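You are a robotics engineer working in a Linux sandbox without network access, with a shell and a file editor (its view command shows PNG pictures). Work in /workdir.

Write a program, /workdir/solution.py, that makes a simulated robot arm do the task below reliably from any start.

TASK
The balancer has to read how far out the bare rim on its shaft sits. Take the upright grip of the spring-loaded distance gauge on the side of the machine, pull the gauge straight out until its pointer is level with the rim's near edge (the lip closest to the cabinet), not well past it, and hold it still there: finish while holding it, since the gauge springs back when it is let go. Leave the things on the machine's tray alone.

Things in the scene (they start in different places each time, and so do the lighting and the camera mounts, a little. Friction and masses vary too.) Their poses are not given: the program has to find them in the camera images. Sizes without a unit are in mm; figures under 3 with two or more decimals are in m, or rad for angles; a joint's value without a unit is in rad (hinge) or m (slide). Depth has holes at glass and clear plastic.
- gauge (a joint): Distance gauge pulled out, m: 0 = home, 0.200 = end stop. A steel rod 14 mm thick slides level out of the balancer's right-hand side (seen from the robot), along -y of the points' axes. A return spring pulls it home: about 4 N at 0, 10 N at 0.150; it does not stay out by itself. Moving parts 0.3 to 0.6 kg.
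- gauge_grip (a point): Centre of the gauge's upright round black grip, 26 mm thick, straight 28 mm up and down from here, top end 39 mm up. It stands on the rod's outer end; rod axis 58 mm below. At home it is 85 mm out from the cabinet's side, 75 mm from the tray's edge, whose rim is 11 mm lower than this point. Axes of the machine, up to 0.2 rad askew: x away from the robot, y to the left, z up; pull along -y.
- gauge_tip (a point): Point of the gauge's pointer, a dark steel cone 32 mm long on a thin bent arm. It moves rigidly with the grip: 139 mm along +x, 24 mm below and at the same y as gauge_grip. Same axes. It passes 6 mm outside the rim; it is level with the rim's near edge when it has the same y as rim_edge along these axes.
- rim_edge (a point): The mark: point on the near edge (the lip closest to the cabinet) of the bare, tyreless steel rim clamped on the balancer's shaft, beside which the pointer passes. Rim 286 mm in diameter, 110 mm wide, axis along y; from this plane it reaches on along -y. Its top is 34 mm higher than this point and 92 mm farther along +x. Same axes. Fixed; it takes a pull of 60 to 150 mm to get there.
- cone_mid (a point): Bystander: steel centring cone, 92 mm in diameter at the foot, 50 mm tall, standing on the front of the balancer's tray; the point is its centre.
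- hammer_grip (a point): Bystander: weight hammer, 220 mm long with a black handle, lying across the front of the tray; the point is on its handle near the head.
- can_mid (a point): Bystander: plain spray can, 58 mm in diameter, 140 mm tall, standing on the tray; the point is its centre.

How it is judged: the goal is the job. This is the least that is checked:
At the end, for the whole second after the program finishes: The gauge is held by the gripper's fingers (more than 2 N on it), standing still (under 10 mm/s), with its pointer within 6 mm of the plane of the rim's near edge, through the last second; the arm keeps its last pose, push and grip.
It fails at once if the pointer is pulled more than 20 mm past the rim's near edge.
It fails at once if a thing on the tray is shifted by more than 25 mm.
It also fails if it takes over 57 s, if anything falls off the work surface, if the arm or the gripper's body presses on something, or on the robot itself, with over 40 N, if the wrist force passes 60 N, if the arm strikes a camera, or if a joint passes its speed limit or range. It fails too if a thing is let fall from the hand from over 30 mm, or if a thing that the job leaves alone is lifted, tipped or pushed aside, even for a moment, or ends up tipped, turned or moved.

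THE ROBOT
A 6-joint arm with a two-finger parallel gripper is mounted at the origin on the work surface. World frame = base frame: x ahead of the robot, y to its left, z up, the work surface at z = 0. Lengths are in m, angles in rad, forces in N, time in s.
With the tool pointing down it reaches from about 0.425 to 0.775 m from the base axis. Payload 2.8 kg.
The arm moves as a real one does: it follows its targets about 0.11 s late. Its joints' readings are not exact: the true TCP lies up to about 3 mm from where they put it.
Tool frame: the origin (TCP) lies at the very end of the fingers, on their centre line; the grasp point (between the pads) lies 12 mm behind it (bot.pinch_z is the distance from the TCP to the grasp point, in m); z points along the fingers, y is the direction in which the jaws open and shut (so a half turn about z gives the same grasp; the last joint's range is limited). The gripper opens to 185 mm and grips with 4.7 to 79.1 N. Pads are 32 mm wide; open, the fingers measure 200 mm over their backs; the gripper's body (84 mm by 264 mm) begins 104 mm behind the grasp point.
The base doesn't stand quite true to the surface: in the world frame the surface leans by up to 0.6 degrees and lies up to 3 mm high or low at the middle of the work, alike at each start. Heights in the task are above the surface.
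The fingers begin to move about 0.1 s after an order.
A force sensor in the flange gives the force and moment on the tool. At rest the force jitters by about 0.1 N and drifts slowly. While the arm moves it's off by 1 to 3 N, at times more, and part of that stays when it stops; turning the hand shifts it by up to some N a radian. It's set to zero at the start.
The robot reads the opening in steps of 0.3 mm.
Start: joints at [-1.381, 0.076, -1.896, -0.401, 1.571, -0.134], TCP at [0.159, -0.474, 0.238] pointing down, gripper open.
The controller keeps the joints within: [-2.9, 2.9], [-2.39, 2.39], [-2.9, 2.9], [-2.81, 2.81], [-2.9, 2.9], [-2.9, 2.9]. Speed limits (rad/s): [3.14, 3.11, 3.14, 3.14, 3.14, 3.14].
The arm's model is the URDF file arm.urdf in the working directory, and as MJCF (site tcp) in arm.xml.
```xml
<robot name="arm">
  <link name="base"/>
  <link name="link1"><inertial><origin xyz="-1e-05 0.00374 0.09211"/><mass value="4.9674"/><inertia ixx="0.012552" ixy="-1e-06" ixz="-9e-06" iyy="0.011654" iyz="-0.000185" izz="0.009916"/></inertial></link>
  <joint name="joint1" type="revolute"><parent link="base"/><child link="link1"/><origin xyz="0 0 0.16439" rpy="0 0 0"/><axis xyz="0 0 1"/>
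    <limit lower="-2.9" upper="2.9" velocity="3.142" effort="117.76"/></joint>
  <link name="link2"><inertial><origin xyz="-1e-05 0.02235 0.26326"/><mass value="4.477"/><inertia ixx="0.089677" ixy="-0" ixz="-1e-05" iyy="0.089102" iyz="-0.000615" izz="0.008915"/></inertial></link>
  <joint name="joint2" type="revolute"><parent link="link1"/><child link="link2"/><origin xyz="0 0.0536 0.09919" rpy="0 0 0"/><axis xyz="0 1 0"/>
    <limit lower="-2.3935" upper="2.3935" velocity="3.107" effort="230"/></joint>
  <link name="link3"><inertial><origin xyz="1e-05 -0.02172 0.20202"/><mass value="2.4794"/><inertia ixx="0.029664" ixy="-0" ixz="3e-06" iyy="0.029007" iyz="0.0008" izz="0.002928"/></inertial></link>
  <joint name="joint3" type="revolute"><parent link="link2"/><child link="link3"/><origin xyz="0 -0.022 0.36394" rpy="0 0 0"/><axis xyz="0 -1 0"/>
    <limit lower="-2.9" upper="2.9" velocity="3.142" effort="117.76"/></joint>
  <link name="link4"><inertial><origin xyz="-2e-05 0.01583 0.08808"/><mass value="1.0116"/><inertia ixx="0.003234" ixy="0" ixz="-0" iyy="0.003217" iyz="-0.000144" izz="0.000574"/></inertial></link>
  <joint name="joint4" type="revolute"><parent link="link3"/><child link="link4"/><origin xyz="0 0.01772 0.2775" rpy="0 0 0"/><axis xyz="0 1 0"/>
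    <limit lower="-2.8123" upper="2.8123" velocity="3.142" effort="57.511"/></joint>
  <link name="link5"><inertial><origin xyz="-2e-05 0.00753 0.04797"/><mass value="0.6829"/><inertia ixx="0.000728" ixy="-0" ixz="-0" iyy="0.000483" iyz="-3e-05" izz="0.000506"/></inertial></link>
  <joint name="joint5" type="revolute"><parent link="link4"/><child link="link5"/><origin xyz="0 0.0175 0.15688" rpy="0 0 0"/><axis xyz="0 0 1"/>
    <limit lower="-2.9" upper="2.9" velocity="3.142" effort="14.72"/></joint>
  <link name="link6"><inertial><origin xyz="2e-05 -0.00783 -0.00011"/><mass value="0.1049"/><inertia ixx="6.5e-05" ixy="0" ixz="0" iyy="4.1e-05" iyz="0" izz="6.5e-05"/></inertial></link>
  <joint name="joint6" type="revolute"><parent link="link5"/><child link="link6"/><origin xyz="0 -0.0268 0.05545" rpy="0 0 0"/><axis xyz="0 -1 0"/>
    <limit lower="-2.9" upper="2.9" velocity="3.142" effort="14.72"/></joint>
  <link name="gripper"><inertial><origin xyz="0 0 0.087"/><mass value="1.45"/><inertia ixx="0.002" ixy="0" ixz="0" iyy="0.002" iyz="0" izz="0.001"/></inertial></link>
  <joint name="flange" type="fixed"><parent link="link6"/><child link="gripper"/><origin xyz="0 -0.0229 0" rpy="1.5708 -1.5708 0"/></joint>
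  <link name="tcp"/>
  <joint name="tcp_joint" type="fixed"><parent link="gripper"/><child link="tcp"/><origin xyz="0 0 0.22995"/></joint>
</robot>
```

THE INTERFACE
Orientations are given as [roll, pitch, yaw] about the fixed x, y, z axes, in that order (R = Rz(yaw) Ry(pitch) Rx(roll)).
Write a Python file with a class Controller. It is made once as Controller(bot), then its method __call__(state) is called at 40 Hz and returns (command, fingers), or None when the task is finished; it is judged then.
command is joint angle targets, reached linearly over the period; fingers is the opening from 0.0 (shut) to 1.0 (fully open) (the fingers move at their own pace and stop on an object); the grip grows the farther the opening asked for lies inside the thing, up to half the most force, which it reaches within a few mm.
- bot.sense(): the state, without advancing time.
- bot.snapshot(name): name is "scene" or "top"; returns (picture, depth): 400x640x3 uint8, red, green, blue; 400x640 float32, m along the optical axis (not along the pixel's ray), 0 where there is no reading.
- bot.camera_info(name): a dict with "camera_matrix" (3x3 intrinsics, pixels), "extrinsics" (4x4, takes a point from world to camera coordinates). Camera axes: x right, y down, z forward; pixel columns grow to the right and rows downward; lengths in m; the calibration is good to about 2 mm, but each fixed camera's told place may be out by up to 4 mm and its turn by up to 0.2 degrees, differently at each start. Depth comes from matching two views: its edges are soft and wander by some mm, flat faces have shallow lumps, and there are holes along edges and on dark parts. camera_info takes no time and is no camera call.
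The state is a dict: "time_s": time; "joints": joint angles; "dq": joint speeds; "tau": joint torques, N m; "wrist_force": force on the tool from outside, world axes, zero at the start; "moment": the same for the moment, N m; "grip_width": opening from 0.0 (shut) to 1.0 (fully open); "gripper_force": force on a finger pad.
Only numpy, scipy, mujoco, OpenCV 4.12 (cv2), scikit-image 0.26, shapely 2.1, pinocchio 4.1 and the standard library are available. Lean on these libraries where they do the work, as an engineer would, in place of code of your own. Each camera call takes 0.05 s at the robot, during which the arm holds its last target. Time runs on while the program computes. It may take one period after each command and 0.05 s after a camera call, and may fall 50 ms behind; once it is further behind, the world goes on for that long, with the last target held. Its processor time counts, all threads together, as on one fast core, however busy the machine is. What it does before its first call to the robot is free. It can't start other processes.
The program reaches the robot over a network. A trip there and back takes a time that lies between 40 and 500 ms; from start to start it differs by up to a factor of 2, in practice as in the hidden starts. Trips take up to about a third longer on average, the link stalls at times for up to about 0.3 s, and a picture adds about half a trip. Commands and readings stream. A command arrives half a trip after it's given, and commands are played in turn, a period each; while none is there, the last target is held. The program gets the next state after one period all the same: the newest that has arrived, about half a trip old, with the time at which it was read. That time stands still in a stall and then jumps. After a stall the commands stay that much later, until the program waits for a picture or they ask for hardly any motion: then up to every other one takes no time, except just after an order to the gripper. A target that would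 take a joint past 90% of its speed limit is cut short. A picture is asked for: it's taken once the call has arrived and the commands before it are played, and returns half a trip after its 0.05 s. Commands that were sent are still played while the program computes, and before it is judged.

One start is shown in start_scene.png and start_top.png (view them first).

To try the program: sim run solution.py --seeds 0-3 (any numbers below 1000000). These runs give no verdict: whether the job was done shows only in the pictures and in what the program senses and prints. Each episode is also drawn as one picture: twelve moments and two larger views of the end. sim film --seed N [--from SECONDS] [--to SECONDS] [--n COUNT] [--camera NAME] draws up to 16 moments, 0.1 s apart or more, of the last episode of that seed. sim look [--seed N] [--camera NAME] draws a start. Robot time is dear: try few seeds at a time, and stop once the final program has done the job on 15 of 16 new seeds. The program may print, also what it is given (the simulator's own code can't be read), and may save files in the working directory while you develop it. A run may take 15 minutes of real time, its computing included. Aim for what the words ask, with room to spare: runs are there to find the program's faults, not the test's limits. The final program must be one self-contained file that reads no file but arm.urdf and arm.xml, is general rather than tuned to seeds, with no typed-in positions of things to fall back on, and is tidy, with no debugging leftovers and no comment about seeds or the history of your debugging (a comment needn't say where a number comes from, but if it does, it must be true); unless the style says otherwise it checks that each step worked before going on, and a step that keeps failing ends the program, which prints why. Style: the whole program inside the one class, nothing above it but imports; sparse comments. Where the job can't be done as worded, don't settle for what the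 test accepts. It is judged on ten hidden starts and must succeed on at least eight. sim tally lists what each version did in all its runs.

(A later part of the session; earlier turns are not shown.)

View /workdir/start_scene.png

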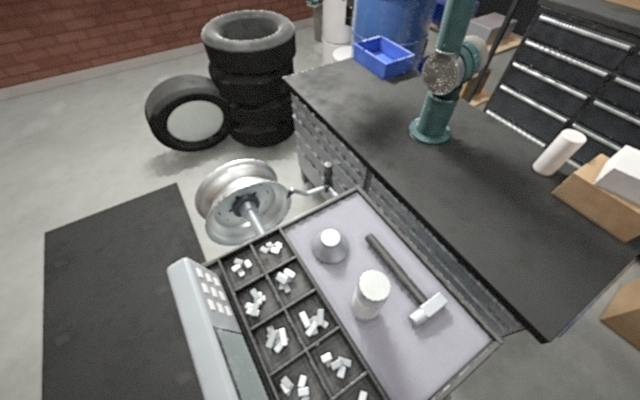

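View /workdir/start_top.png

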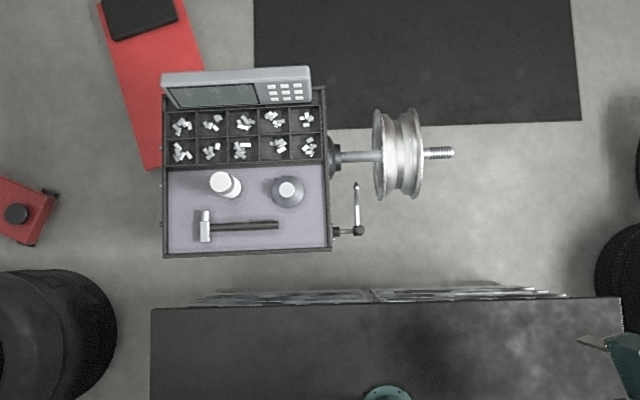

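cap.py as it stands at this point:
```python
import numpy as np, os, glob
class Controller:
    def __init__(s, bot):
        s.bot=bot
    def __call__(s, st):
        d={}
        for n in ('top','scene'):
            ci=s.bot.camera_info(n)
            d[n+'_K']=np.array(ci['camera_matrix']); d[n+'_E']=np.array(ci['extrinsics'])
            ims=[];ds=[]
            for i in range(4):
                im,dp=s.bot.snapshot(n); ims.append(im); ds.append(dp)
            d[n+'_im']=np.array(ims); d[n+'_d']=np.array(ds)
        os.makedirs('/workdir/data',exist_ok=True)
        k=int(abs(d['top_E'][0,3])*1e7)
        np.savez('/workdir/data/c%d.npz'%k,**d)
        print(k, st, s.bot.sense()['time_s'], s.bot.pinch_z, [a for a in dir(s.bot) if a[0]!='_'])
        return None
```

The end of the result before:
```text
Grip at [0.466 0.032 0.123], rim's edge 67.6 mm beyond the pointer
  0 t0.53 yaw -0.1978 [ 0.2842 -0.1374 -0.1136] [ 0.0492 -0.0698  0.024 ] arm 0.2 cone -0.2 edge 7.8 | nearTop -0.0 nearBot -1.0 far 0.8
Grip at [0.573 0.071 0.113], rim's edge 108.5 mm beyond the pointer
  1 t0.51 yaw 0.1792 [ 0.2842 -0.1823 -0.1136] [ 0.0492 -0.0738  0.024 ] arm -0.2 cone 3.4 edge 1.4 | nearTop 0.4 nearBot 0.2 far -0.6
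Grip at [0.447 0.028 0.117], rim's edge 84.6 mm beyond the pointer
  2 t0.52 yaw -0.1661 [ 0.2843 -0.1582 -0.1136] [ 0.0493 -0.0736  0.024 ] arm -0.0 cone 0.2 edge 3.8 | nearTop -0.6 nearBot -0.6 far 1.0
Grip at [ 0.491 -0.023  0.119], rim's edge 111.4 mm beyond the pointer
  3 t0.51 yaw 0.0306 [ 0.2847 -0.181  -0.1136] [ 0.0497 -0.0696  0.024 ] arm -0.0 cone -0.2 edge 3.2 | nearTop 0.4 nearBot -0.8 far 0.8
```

```bash
cd /workdir; cat > wrap.txt <<'E'

Base=Controller
class Spy:
    def __init__(s,b): s.b=b; s.pinch_z=b.pinch_z; s.shots=[]
    def snapshot(s,n):
        r=s.b.snapshot(n); s.shots.append((n,)+tuple(r)); return r
    def camera_info(s,n): return s.b.camera_info(n)
    def sense(s): return s.b.sense()
class Controller(Base):
    def __init__(s,bot):
        Base.__init__(s,Spy(bot)); s.log=[]; s.extra={}
    def snap(s,tag):
        for n in ('top','scene'):
            r=[s.bot.b.snapshot(n) for _ in range(2)]
            s.extra[tag+n+'_im']=np.array([a[0] for a in r]); s.extra[tag+n+'_d']=np.array([a[1] for a in r])
        s.extra[tag+'pos']=s.position()
    def pull(s):
        s.snap('g')
        yield from Base.pull(s)
    def __call__(s,st):
        r=Base.__call__(s,st)
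        if hasattr(s,'offset'): s.log.append(np.r_[st['time_s'],s.offset,s.position(),s.force(),s.width,s.opening(),st['gripper_force'],abs(st['dq']).max()])
        if r is None:
            if hasattr(s,'offset'): s.snap('e')
            d=s.extra
            for n in ('top','scene'):
                ci=s.bot.camera_info(n); d[n+'_K']=np.array(ci['camera_matrix']); d[n+'_E']=np.array(ci['extrinsics'])
            sh=[a for a in s.bot.shots if a[0]=='top'][:4]
            d['top_im']=np.array([a[1] for a in sh]); d['top_d']=np.array([a[2] for a in sh])
            k=int(abs(d['top_E'][0,3])*1e7); np.savez('/workdir/data/c%d.npz'%k,log=np.array(s.log),goal=getattr(s,'goal',0),**d); print('FILE',k)
        return r
E
cat > go.sh <<'E'
cat solution.py wrap.txt > dev.py; sim run dev.py --seeds $1 | tee out.txt
awk '/^seed/{s=$2;sub(":","",s)} /FILE/{system("mv data/c"$2".npz data/s"s".npz")}' out.txt
E
sh go.sh 4; python3 -c "
import numpy as np
np.set_printoptions(precision=1,suppress=True,linewidth=200,threshold=100000)
L=np.load('data/s4.npz')['log']; L[:,[1,2,3,4,5,6,10,11,13]]*=1000; print(L[::5])"; ls pics
```

```text
seed 4: ran (19.54 s, 0.19 s of it while the program computed)
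  peaks (forces smoothed over 0.04 s; joint_speed as a share of its limit): {'wrist_N': 34.7, 'joint_speed': 0.35}
  printed:
    Grip at [0.495 0.064 0.112], rim's edge 116.3 mm beyond the pointer
    Holding the grip 13.2 mm out
    Giving up: the hand met too much resistance
    FILE 1776736
seed 4 drawn, picture: /workdir/pics/film_5_4.png
1 run
[[   0.     0.   -14.   120.  -237.6 -587.3  140.2    0.     0.     0.    90.   184.9    0.     2. ]
 [   1.4    0.   -14.   120.  -237.6 -587.3  140.2   -0.1    0.1   -0.1   90.   184.9    0.     2.7]
 [   1.5    0.   -14.   120.  -237.6 -587.3  140.2   -0.     0.1   -0.1   90.   184.9    0.     2.3]
 [   1.6    0.   -14.   120.  -237.4 -587.2  140.2   -0.7   -0.5   -0.    90.   170.5    0.    23.9]
 [   1.8    0.   -14.   120.  -232.9 -584.7  140.2   -0.2   -1.1   -0.5   90.   147.7    0.   151.4]
 [   1.9    0.   -14.   120.  -220.5 -577.6  140.    -0.3   -0.4    0.3   90.   124.2    0.   311.1]
 [   2.     0.   -14.   120.  -199.8 -564.5  139.3   -0.9   -1.5    1.    90.   100.7    0.   478.7]
 [   2.1    0.   -14.   120.  -171.3 -543.9  138.1   -1.3   -0.5    1.    90.    90.9    0.   651.7]
 [   2.3    0.   -14.   120.  -136.6 -514.2  136.7    0.1   -2.2   -0.7   90.    90.2    0.   807.3]
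 [   2.4    0.   -14.   120.   -98.7 -474.6  134.9    1.6   -2.1   -1.1   90.    90.2    0.   943.7]
 [   2.5    0.   -14.   120.   -61.6 -425.2  133.     0.9   -2.9   -0.1   90.    90.2    0.  1035.9]
 [   2.6    0.   -14.   120.   -28.9 -367.6  131.     1.2   -1.7    1.5   90.    90.2    0.  1080.4]
 [   2.8    0.   -14.   120.    -3.9 -305.1  129.1    1.4   -1.1    1.5   90.    90.2    0.  1079.5]
 [   2.9    0.   -14.   120.    12.1 -241.5  127.3    1.2    0.3    0.6   90.    90.2    0.  1023.1]
 [   3.     0.   -14.   120.    19.3 -181.2  125.6    2.4    1.1   -0.7   90.    90.2    0.   928. ]
 [   3.1    0.   -14.   120.    19.5 -127.8  124.2    2.1    1.9    1.3   90.    90.2    0.   790.7]
 [   3.3    0.   -14.   120.    15.3  -84.1  123.1    3.5   -0.    -0.6   90.    90.2    0.   622.9]
 [   3.4    0.   -14.   120.     9.6  -51.3  122.3    3.8    1.4    0.1   90.    90.2    0.   446.2]
 [   3.5    0.   -14.   120.     4.5  -29.7  121.8    2.     0.3    0.9   90.    90.2    0.   275.1]
 [   3.6    0.   -14.   120.     1.5  -18.2  121.4    2.7    0.7   -0.4   90.    90.2    0.   118.6]
 [   3.8    0.   -14.   120.     0.3  -14.5  121.2    2.5   -0.3    0.2   90.    90.2    0.    23.3]
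 [   3.9    0.   -14.   120.     0.2  -14.1  121.1    2.3   -0.6    0.    90.    90.2    0.     2.3]
 [   4.     0.   -14.   120.     0.2  -14.1  121.     2.5   -0.7    0.    90.    90.2    0.     7.4]
 [   4.     0.   -14.   120.     0.2  -14.1  121.     2.5   -0.7    0.    90.    90.2    0.     7.4]
 [   4.3    0.   -14.   120.     0.1  -14.3  120.1    2.5   -0.7    0.1   90.    90.2    0.     2.4]
 [   4.4    0.   -14.   120.     0.1  -14.3  120.1    2.5   -0.7    0.1   90.    90.2    0.     2.8]
 [   4.5    0.   -14.   119.7    0.   -14.1  120.     2.9   -0.6    0.1   90.    90.2    0.     2.4]
 [   4.6    0.   -14.   118.1   -0.   -13.9  120.     2.7   -0.6    0.3   90.    90.2    0.     3. ]
 [   4.8    0.   -14.   114.6    0.   -13.9  119.9    2.9   -0.7    0.5   90.    90.2    0.    16.1]
 [   4.9    0.   -14.   109.     0.1  -13.9  118.8    2.6   -0.6    0.5   90.    90.2    0.    64.5]
 [   5.     0.   -14.   101.1    0.2  -13.9  115.9    2.3   -0.1    0.2   90.    90.2    0.   124.1]
 [   5.1    0.   -14.    91.4    0.1  -13.9  110.9    2.5    0.1    0.4   90.    90.2    0.   195.7]
 [   5.3    0.   -14.    80.     0.1  -13.9  103.6    3.2   -0.9    0.7   90.    90.2    0.   258.7]
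 [   5.4    0.   -14.    67.6    0.   -13.9   94.3    1.9   -0.4    0.4   90.    90.2    0.   322.3]
 [   5.5    0.   -14.    54.9    0.   -13.9   83.4    2.6   -0.3    0.4   90.    90.2    0.   372.2]
 [   5.6    0.   -14.    42.4   -0.   -13.9   71.3    3.    -0.     0.5   90.    90.2    0.   405.4]
 [   5.8    0.   -14.    30.8   -0.1  -13.9   58.6    3.    -0.4    0.7   90.    90.2    0.   420.9]
 [   5.9    0.   -14.    20.7   -0.2  -13.9   45.9    1.9   -1.     0.2   90.    90.2    0.   404.7]
 [   6.     0.   -14.    12.4   -0.4  -13.9   33.9    2.8   -1.1   -0.1   90.    90.2    0.   380.5]
 [   6.1    0.   -14.     6.3   -0.5  -13.9   23.1    2.6   -0.2   -0.5   90.    90.2    0.   329.4]
 [   6.3    0.   -14.     2.5   -0.6  -13.9   14.2    2.5   -0.5    0.3   90.    90.2    0.   266.8]
 [   6.4    0.   -14.     0.5   -0.4  -13.9    7.6    3.    -0.9    0.1   90.    90.2    0.   190.5]
 [   6.5    0.   -14.     0.    -0.3  -13.9    3.3    2.7   -0.3   -0.1   90.    90.2    0.   117.7]
 [   6.6    0.   -14.     0.    -0.1  -13.8    0.9    2.6   -0.8    0.3   90.    90.2    0.    56.1]
 [   6.8    0.   -14.     0.    -0.   -13.8    0.2    2.8   -0.5    0.1   90.    90.2    0.    15.2]
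 [   6.9    0.   -14.     0.     0.1  -13.8    0.2    3.    -0.6    0.4   90.    90.2    0.     2.8]
 [   7.     0.   -14.     0.     0.1  -13.8    0.2    3.    -0.5    0.3   90.    90.2    0.     2.5]
 [   7.1    0.   -14.     0.     0.1  -13.8    0.2    2.8   -0.8    0.4   90.    90.2    0.     2. ]
 [   7.3    0.   -14.     0.     0.1  -13.8    0.2    3.    -0.6    0.6   90.    90.2    0.     2.8]
 [   7.4    0.   -14.     0.     0.1  -13.8    0.2    2.8   -0.7    0.2   90.    90.2    0.     4.2]
 [   7.5    0.   -14.     0.     0.   -13.8   -0.     2.9   -0.5    0.1   90.    90.2    0.     4.2]
 [   7.6    0.   -14.     0.    -0.   -13.8   -0.1    2.6   -0.8    0.1   90.    90.2    0.     1.1]
 [   7.8    0.   -14.     0.    -0.   -13.8   -0.1    3.    -0.6   -0.    90.    90.2    0.     1.3]
 [   7.9    0.   -14.     0.    -0.   -13.8   -0.1    3.    -0.7    0.3   90.    90.2    0.     2.1]
 [   8.     0.   -14.     0.    -0.   -13.8   -0.1    2.7   -0.7    0.2   90.    90.2    0.     3.1]
 [   8.1    0.   -14.     0.    -0.   -13.8   -0.1    2.8   -0.7    0.4   90.    90.2    0.     2. ]
 [   8.3    0.   -14.     0.    -0.   -13.8   -0.1    2.9   -0.4    0.1   88.6   90.2    0.     1.7]
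 [   8.4    0.   -14.     0.    -0.   -13.8   -0.1    3.1   -0.6    0.1   86.4   90.2    0.     4.2]
 [   8.5    0.   -14.     0.    -0.   -13.8   -0.1    2.9   -0.4    0.2   84.1   89.5    0.     3.1]
 [   8.6    0.   -14.     0.    -0.   -13.8   -0.1    2.7   -0.7    0.3   81.9   87.7    0.     3.3]
 [   8.8    0.   -14.     0.    -0.   -13.8   -0.1    2.7   -0.7    0.2   79.6   85.2    0.     2.8]
 [   8.9    0.   -14.     0.    -0.   -13.8   -0.1    2.7   -0.6    0.3   77.4   83.1    0.     1.5]
 [   9.     0.   -14.     0.    -0.   -13.8   -0.1    2.7   -0.8    0.1   75.1   81.     0.     2.8]
 [   9.1    0.   -14.     0.    -0.   -13.8   -0.1    2.9   -0.5    0.2   72.9   78.6    0.     2.8]
 [   9.3    0.   -14.     0.    -0.   -13.8   -0.1    2.7   -0.6    0.4   70.6   76.5    0.     4.6]
 [   9.4    0.   -14.     0.    -0.   -13.8   -0.1    2.7   -0.6    0.3   68.4   74.     0.     2.5]
 [   9.5    0.   -14.     0.    -0.   -13.8   -0.1    2.8   -0.7    0.4   66.1   71.9    0.     2.1]
 [   9.6    0.   -14.     0.    -0.   -13.8   -0.1    2.8   -0.4    0.2   63.9   69.5    0.     2.2]
 [   9.8    0.   -14.     0.    -0.   -13.8   -0.1    2.8   -0.7    0.    61.6   67.4    0.     3. ]
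 [   9.9    0.   -14.     0.    -0.   -13.8   -0.1    2.8   -0.7    0.4   59.4   65.2    0.     3.6]
 [  10.     0.   -14.     0.    -0.   -13.8   -0.1    2.9   -0.7    0.4   57.1   62.8    0.     2.5]
 [  10.1    0.   -14.     0.    -0.   -13.8   -0.1    2.8   -0.7    0.2   54.9   60.7    0.     1.4]
 [  10.3    0.   -14.     0.    -0.   -13.8   -0.1    2.7   -0.8    0.2   52.6   58.2    0.     3. ]
 [  10.4    0.   -14.     0.    -0.   -13.8   -0.1    2.9   -0.7    0.4   50.4   56.1    0.     3.9]
 [  10.5    0.   -14.     0.    -0.   -13.8   -0.1    2.7   -0.7    0.3   48.1   54.     0.     3.2]
 [  10.6    0.   -14.     0.    -0.   -13.8   -0.1    2.7   -0.7    0.1   45.9   51.6    0.     2. ]
 [  10.8    0.   -14.     0.    -0.   -13.7   -0.1    3.5    3.8   -0.4   43.6   49.5    2.2    3.1]
 [  10.9    0.   -14.     0.    -0.   -13.7   -0.1    3.3    4.    -0.4   41.4   47.     2.3    3.8]
 [  11.     0.   -14.     0.    -0.   -13.7   -0.1    3.4    4.2   -0.4   39.1   44.9    2.3    2.5]
 [  11.1    0.   -14.     0.    -0.   -13.7   -0.1    3.6    4.3   -0.3   36.9   42.8    2.3    3.5]
 [  11.3    0.   -14.     0.    -0.   -13.7   -0.1    3.7    4.3   -0.3   34.6   40.3    2.3    2.3]
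 [  11.4    0.   -14.     0.    -0.   -13.7   -0.1    3.5    4.4   -0.3   32.4   38.2    2.4    3.6]
 [  11.5    0.   -14.     0.    -0.   -13.7   -0.1    4.     4.7   -0.5   30.1   36.1    2.5    4.5]
 [  11.6    0.   -14.     0.    -0.   -13.7   -0.1    3.8    4.4   -0.6   27.9   33.7    2.4    2.5]
 [  11.8    0.   -14.     0.    -0.   -13.7   -0.1    3.9    4.5   -0.5   25.6   31.6    2.4    2.2]
 [  11.9    0.   -14.     0.     0.   -13.7   -0.1    4.     4.6   -0.4   23.8   29.1    2.4    2.7]
 [  12.     0.   -14.     0.     0.   -13.7   -0.1    4.3    4.9   -0.5   23.8   27.     2.6    5.6]
 [  12.1    0.   -14.     0.     0.   -13.7   -0.1    4.7    4.7   -0.7   23.8   25.3   38.3    1.7]
 [  12.3    0.   -14.     0.     0.   -13.7   -0.1    4.8    4.9   -0.8   23.8   24.9   39.6    1.8]
 [  12.4    0.   -14.     0.     0.   -13.7   -0.1    4.9    4.6   -0.7   23.8   24.9   39.6    2.8]
 [  12.5    0.   -14.     0.     0.   -13.7   -0.1    4.7    4.7   -0.8   23.8   24.9   39.6    2.2]
 [  12.6    0.   -14.     0.     0.   -13.7   -0.1    4.8    4.6   -0.9   23.8   24.9   39.6    5.7]
 [  13.9    0.   -14.     0.     0.   -13.7   -0.1    4.9    4.5   -1.    23.8   24.9   39.6    3.6]
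 [  14.     0.   -14.3    0.     0.   -13.7   -0.1    4.7    4.8   -0.9   23.8   24.9   39.6    1.6]
 [  14.1    0.   -15.4    0.     0.   -13.7   -0.1    4.7    4.6   -0.9   23.8   24.9   39.6    3. ]
 [  14.2    0.   -17.5    0.     0.   -13.7   -0.1    4.7    4.6   -0.9   23.8   24.9   39.6    3.9]
 [  14.4    0.   -20.8    0.    -0.   -13.7   -0.1    8.     4.7   -1.8   23.8   24.9   39.6   16.5]
 [  14.5    0.   -25.1    0.     0.1  -14.7   -0.1   -3.2    4.7   13.7   23.8   24.9   39.6   37.1]
 [  14.6    0.   -30.4    0.     0.1  -17.    -0.2  -13.1    5.3   28.3   23.8   24.9   39.6   57.8]
 [  14.7    0.   -36.2    0.     0.2  -20.8   -0.2  -12.7    5.    26.6   23.8   24.9   39.6   75.2]
 [  14.9    0.   -42.2    0.     0.2  -25.7   -0.2  -11.7    5.7   26.5   23.8   24.9   39.6   87.6]
 [  15.     0.   -48.1    0.     0.2  -31.3   -0.2  -12.7    5.8   26.8   23.8   24.9   39.6   96.6]
 [  15.1    0.   -53.4    0.     0.2  -37.3   -0.2  -12.3    6.2   26.8   23.8   24.9   39.6  100.7]
 [  15.2    0.   -58.     0.     0.3  -43.3   -0.2  -12.1    5.6   26.9   23.8   24.9   39.6   97. ]
 [  15.4    0.   -61.5    0.     0.3  -48.8   -0.2  -11.8    5.8   27.5   23.8   24.9   39.6   88.4]
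 [  15.5    0.   -63.8    0.     0.3  -53.7   -0.2  -12.4    6.6   27.2   23.8   24.9   39.6   74.8]
 [  15.6    0.   -65.1    0.     0.3  -57.6   -0.2  -12.6    6.3   27.4   23.8   24.9   39.6   55.9]
 [  15.7    0.   -65.5    0.     0.3  -60.3   -0.2  -12.6    6.2   27.2   23.8   24.9   39.6   39.7]
 [  15.9    0.   -65.5    0.     0.3  -61.9   -0.2  -12.4    6.1   27.8   23.8   24.9   39.6   20.7]
 [  16.     0.   -65.5    0.     0.3  -62.6   -0.3  -12.7    6.5   27.4   23.8   24.9   39.6    5.9]
 [  16.1    0.   -65.5    0.     0.3  -62.8   -0.2  -12.4    6.5   27.6   23.8   24.9   39.6    1.1]
 [  16.2    0.   -65.5    0.     0.3  -62.8   -0.3  -12.7    6.6   27.6   23.8   24.9   39.6    1.5]
 [  16.4    0.   -65.5    0.     0.3  -62.8   -0.2  -12.5    6.5   27.5   23.8   24.9   39.6    2.8]
 [  16.5    0.   -65.5    0.     0.3  -62.8   -0.3  -12.6    6.4   27.5   23.8   24.9   39.6    3. ]
 [  16.6    0.   -65.5    0.     0.3  -62.8   -0.2  -12.7    6.4   27.4   23.8   24.9   39.6    2.3]
 [  16.7    0.   -65.7    0.     0.3  -62.8   -0.2  -12.6    6.7   27.4   23.8   24.9   39.6    4. ]
 [  16.9    0.   -66.4    0.     0.3  -62.8   -0.2  -12.6    6.5   27.7   23.8   24.9   39.6    3.3]
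 [  17.     0.   -68.2    0.     0.3  -62.8   -0.2  -12.6    6.6   27.6   23.8   24.9   39.6    3.6]]
film_5_4.png
```

View /workdir/pics/film_5_4.png

```bash
cd /workdir; python3 -c "
import numpy as np,cv2
np.set_printoptions(precision=2,suppress=True,linewidth=200,threshold=100000)
d=np.load('data/s4.npz');L=d['log']; L[:,[1,2,3,4,5,6,10,11,13]]*=1000; print(L[(L[:,0]>14.1)&(L[:,0]<14.8)]);print(L[(L[:,0]>10.55)&(L[:,0]<10.8)]);print(L[(L[:,0]>11.9)&(L[:,0]<12.2)]);print(L[-12:])
cv2.imwrite('a.png',cv2.resize(np.vstack([np.hstack([d[t+'top_im'][0][100:300,260:500],d[t+'scene_im'][0][80:280,180:420]]) for t in 'ge'])[...,::-1],None,fx=3.5,fy=3.5,interpolation=2))"
```

View /workdir/a.png

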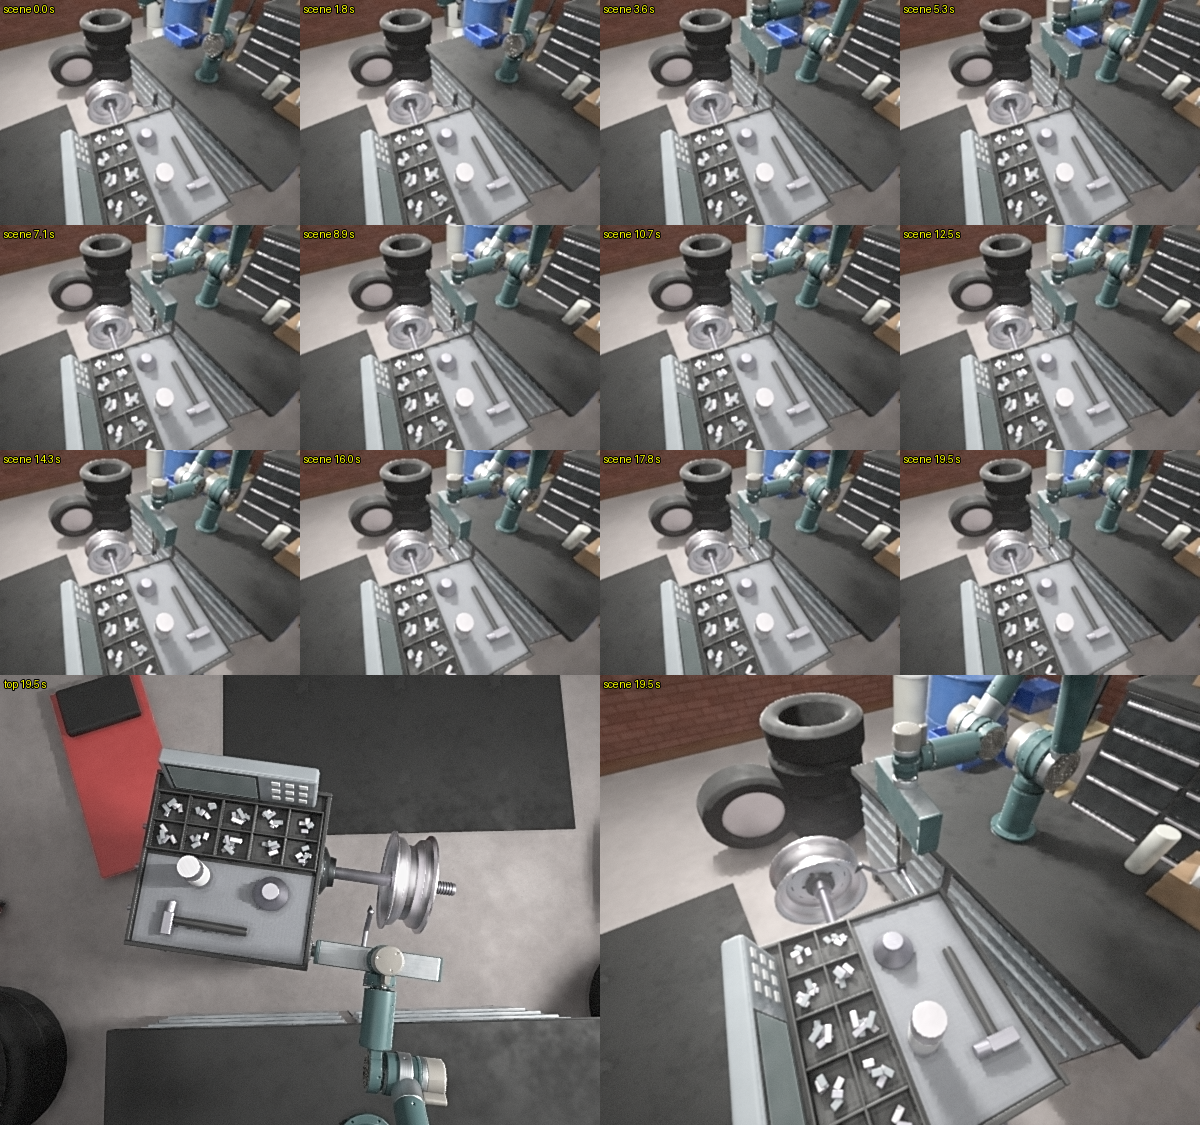

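```text
[[ 14.12   0.   -15.37   0.     0.01 -13.7   -0.06   4.73   4.59  -0.93  23.85  24.91  39.55   3.01]
 [ 14.14   0.   -15.71   0.     0.01 -13.7   -0.06   4.81   4.73  -0.78  23.85  24.91  39.55   3.59]
 [ 14.17   0.   -16.09   0.     0.01 -13.7   -0.05   4.85   4.71  -0.77  23.85  24.91  39.55   3.52]
 [ 14.19   0.   -16.51   0.     0.01 -13.7   -0.06   4.91   4.74  -0.82  23.85  24.91  39.55   4.65]
 [ 14.22   0.   -16.99   0.     0.01 -13.7   -0.05   4.63   4.62  -0.84  23.85  24.91  39.55   2.08]
 [ 14.24   0.   -17.5    0.     0.01 -13.7   -0.06   4.7    4.57  -0.87  23.85  24.91  39.55   3.89]
 [ 14.27   0.   -18.07   0.     0.01 -13.7   -0.06   4.79   4.96  -0.8   23.85  24.91  39.55   3.01]
 [ 14.29   0.   -18.68   0.     0.   -13.71  -0.05   5.84   4.6   -1.12  23.85  24.91  39.55  13.52]
 [ 14.32   0.   -19.34   0.     0.   -13.71  -0.05   6.18   4.87  -1.4   23.85  24.91  39.55  10.62]
 [ 14.34   0.   -20.04   0.    -0.01 -13.72  -0.06   7.14   4.61  -1.69  23.85  24.91  39.55  12.98]
 [ 14.37   0.   -20.78   0.    -0.01 -13.72  -0.05   8.03   4.72  -1.76  23.85  24.91  39.55  16.51]
 [ 14.39   0.   -21.57   0.    -0.   -13.78  -0.06   7.26   5.14  -1.27  23.85  24.91  39.55  24.72]
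 [ 14.42   0.   -22.41   0.     0.   -13.93  -0.07   6.05   5.13   1.19  23.85  24.91  39.55  27.4 ]
 [ 14.44   0.   -23.28   0.     0.02 -14.15  -0.08   3.74   4.7    4.72  23.85  24.91  39.55  28.61]
 [ 14.47   0.   -24.19   0.     0.04 -14.42  -0.11   0.5    4.59   8.99  23.85  24.91  39.55  32.77]
 [ 14.49   0.   -25.14   0.     0.05 -14.73  -0.13  -3.16   4.71  13.67  23.85  24.91  39.55  37.08]
 [ 14.52   0.   -26.12   0.     0.08 -15.08  -0.16  -6.44   4.86  18.81  23.85  24.91  39.55  42.45]
 [ 14.54   0.   -27.14   0.     0.11 -15.47  -0.19 -10.46   4.89  23.89  23.85  24.91  39.56  45.69]
 [ 14.57   0.   -28.19   0.     0.13 -15.9   -0.22 -13.73   4.92  28.94  23.85  24.91  39.56  49.8 ]
 [ 14.59   0.   -29.26   0.     0.15 -16.39  -0.24 -14.32   4.82  29.23  23.85  24.91  39.56  54.78]
 [ 14.62   0.   -30.36   0.     0.14 -16.96  -0.24 -13.12   5.28  28.33  23.85  24.91  39.56  57.83]
 [ 14.64   0.   -31.49   0.     0.14 -17.61  -0.23 -12.58   5.46  27.01  23.85  24.91  39.56  59.03]
 [ 14.67   0.   -32.63   0.     0.15 -18.33  -0.23 -12.28   5.61  26.81  23.85  24.91  39.56  62.42]
 [ 14.69   0.   -33.8    0.     0.15 -19.1   -0.23 -12.69   5.4   26.61  23.85  24.91  39.56  68.24]
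 [ 14.72   0.   -34.97   0.     0.16 -19.93  -0.23 -12.39   5.62  26.49  23.85  24.91  39.56  70.31]
 [ 14.74   0.   -36.16   0.     0.16 -20.8   -0.23 -12.69   4.96  26.64  23.85  24.91  39.55  75.16]
 [ 14.77   0.   -37.36   0.     0.16 -21.72  -0.23 -12.07   4.99  26.73  23.85  24.91  39.55  76.93]
 [ 14.79   0.   -38.57   0.     0.17 -22.67  -0.23 -12.37   5.08  26.74  23.85  24.91  39.55  78.94]]
[[ 10.56   0.   -14.     0.    -0.01 -13.83  -0.09   3.04  -0.7    0.08  47.25  52.97   0.     3.58]
 [ 10.58   0.   -14.     0.    -0.01 -13.83  -0.08   2.84  -0.65   0.19  46.8   52.62   0.     3.03]
 [ 10.61   0.   -14.     0.    -0.01 -13.83  -0.08   2.87  -0.53   0.35  46.35  51.92   0.     3.49]
 [ 10.63   0.   -14.     0.    -0.01 -13.83  -0.08   2.72  -0.71   0.08  45.9   51.57   0.     1.96]
 [ 10.66   0.   -14.     0.    -0.02 -13.75  -0.08   3.19   1.7   -0.15  45.45  51.22   1.22  16.49]
 [ 10.68   0.   -14.     0.    -0.02 -13.68  -0.08   3.43   4.79  -0.47  45.    50.87   2.47   8.83]
 [ 10.71   0.   -14.     0.    -0.02 -13.71  -0.08   3.41   3.55  -0.39  44.55  50.16   2.19   2.65]
 [ 10.72   0.   -14.     0.    -0.02 -13.69  -0.07   3.24   4.34  -0.66  44.1   50.16   2.42   3.32]
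 [ 10.76   0.   -14.     0.    -0.02 -13.7   -0.08   3.49   3.81  -0.43  43.65  49.46   2.23   3.08]
 [ 10.78   0.   -14.     0.    -0.02 -13.69  -0.07   3.39   4.03  -0.65  43.2   49.11   2.28   2.46]]
[[ 11.91   0.   -14.     0.     0.   -13.69  -0.06   4.07   4.55  -0.51  23.85  28.77   2.44   3.56]
 [ 11.93   0.   -14.     0.    -0.   -13.69  -0.06   4.04   4.56  -0.42  23.85  28.41   2.45   3.12]
 [ 11.96   0.   -14.     0.    -0.   -13.69  -0.06   4.16   4.58  -0.31  23.85  27.71   2.45   1.43]
 [ 11.98   0.   -14.     0.     0.   -13.69  -0.06   4.28   4.56  -0.44  23.85  27.36   2.45   1.64]
 [ 12.     0.   -14.     0.     0.   -13.68  -0.06   4.34   4.89  -0.52  23.85  27.01   2.6    5.6 ]
 [ 12.03   0.   -14.     0.     0.   -13.69  -0.06   4.43   4.45  -0.49  23.85  26.31   2.46   4.36]
 [ 12.06   0.   -14.     0.     0.   -13.68  -0.05   4.21   4.59  -0.66  23.85  25.96   2.46   1.85]
 [ 12.08   0.   -14.     0.     0.   -13.7   -0.06   4.45   4.28  -0.64  23.85  25.61  11.23   2.03]
 [ 12.11   0.   -14.     0.     0.   -13.7   -0.06   4.56   4.2   -0.74  23.85  25.26  24.27   4.35]
 [ 12.13   0.   -14.     0.     0.01 -13.69  -0.06   4.74   4.69  -0.72  23.85  25.26  38.32   1.71]
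 [ 12.16   0.   -14.     0.     0.01 -13.7   -0.06   4.79   4.6   -0.84  23.85  24.91  39.56   3.54]
 [ 12.18   0.   -14.     0.     0.   -13.7   -0.06   4.9    4.45  -0.77  23.85  24.91  39.55   4.58]]
[[ 16.79   0.   -65.86   0.     0.34 -62.75  -0.25 -12.78   6.66  27.53  23.85  24.91  39.56   4.04]
 [ 16.82   0.   -66.01   0.     0.34 -62.75  -0.25 -12.66   6.47  27.65  23.85  24.91  39.56   3.12]
 [ 16.84   0.   -66.19   0.     0.34 -62.75  -0.25 -12.65   6.44  27.53  23.85  24.91  39.56   3.23]
 [ 16.87   0.   -66.41   0.     0.34 -62.75  -0.25 -12.56   6.46  27.65  23.85  24.91  39.56   3.26]
 [ 16.89   0.   -66.68   0.     0.34 -62.75  -0.25 -12.64   6.34  27.56  23.85  24.91  39.56   2.5 ]
 [ 16.92   0.   -66.98   0.     0.34 -62.76  -0.25 -12.49   6.5   27.5   23.85  24.91  39.56   2.84]
 [ 16.94   0.   -67.34   0.     0.34 -62.76  -0.25 -12.63   6.47  27.61  23.85  24.91  39.56   3.01]
 [ 16.97   0.   -67.74   0.     0.34 -62.75  -0.25 -12.73   6.57  27.62  23.85  24.91  39.56   2.64]
 [ 16.99   0.   -68.18   0.     0.34 -62.75  -0.25 -12.64   6.56  27.59  23.85  24.91  39.56   3.59]
 [ 17.02   0.   -68.68   0.     0.35 -62.78  -0.25 -12.71   6.89  27.71  23.85  24.91  39.56   9.09]
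 [ 17.04   0.   -69.22   0.     0.35 -62.85  -0.25 -14.01   6.82  28.84  23.85  24.91  39.56  10.46]
 [ 17.07   0.   -69.22   0.     0.36 -62.95  -0.26 -15.21   6.79  29.61  23.85  24.91  39.56   8.28]]
```

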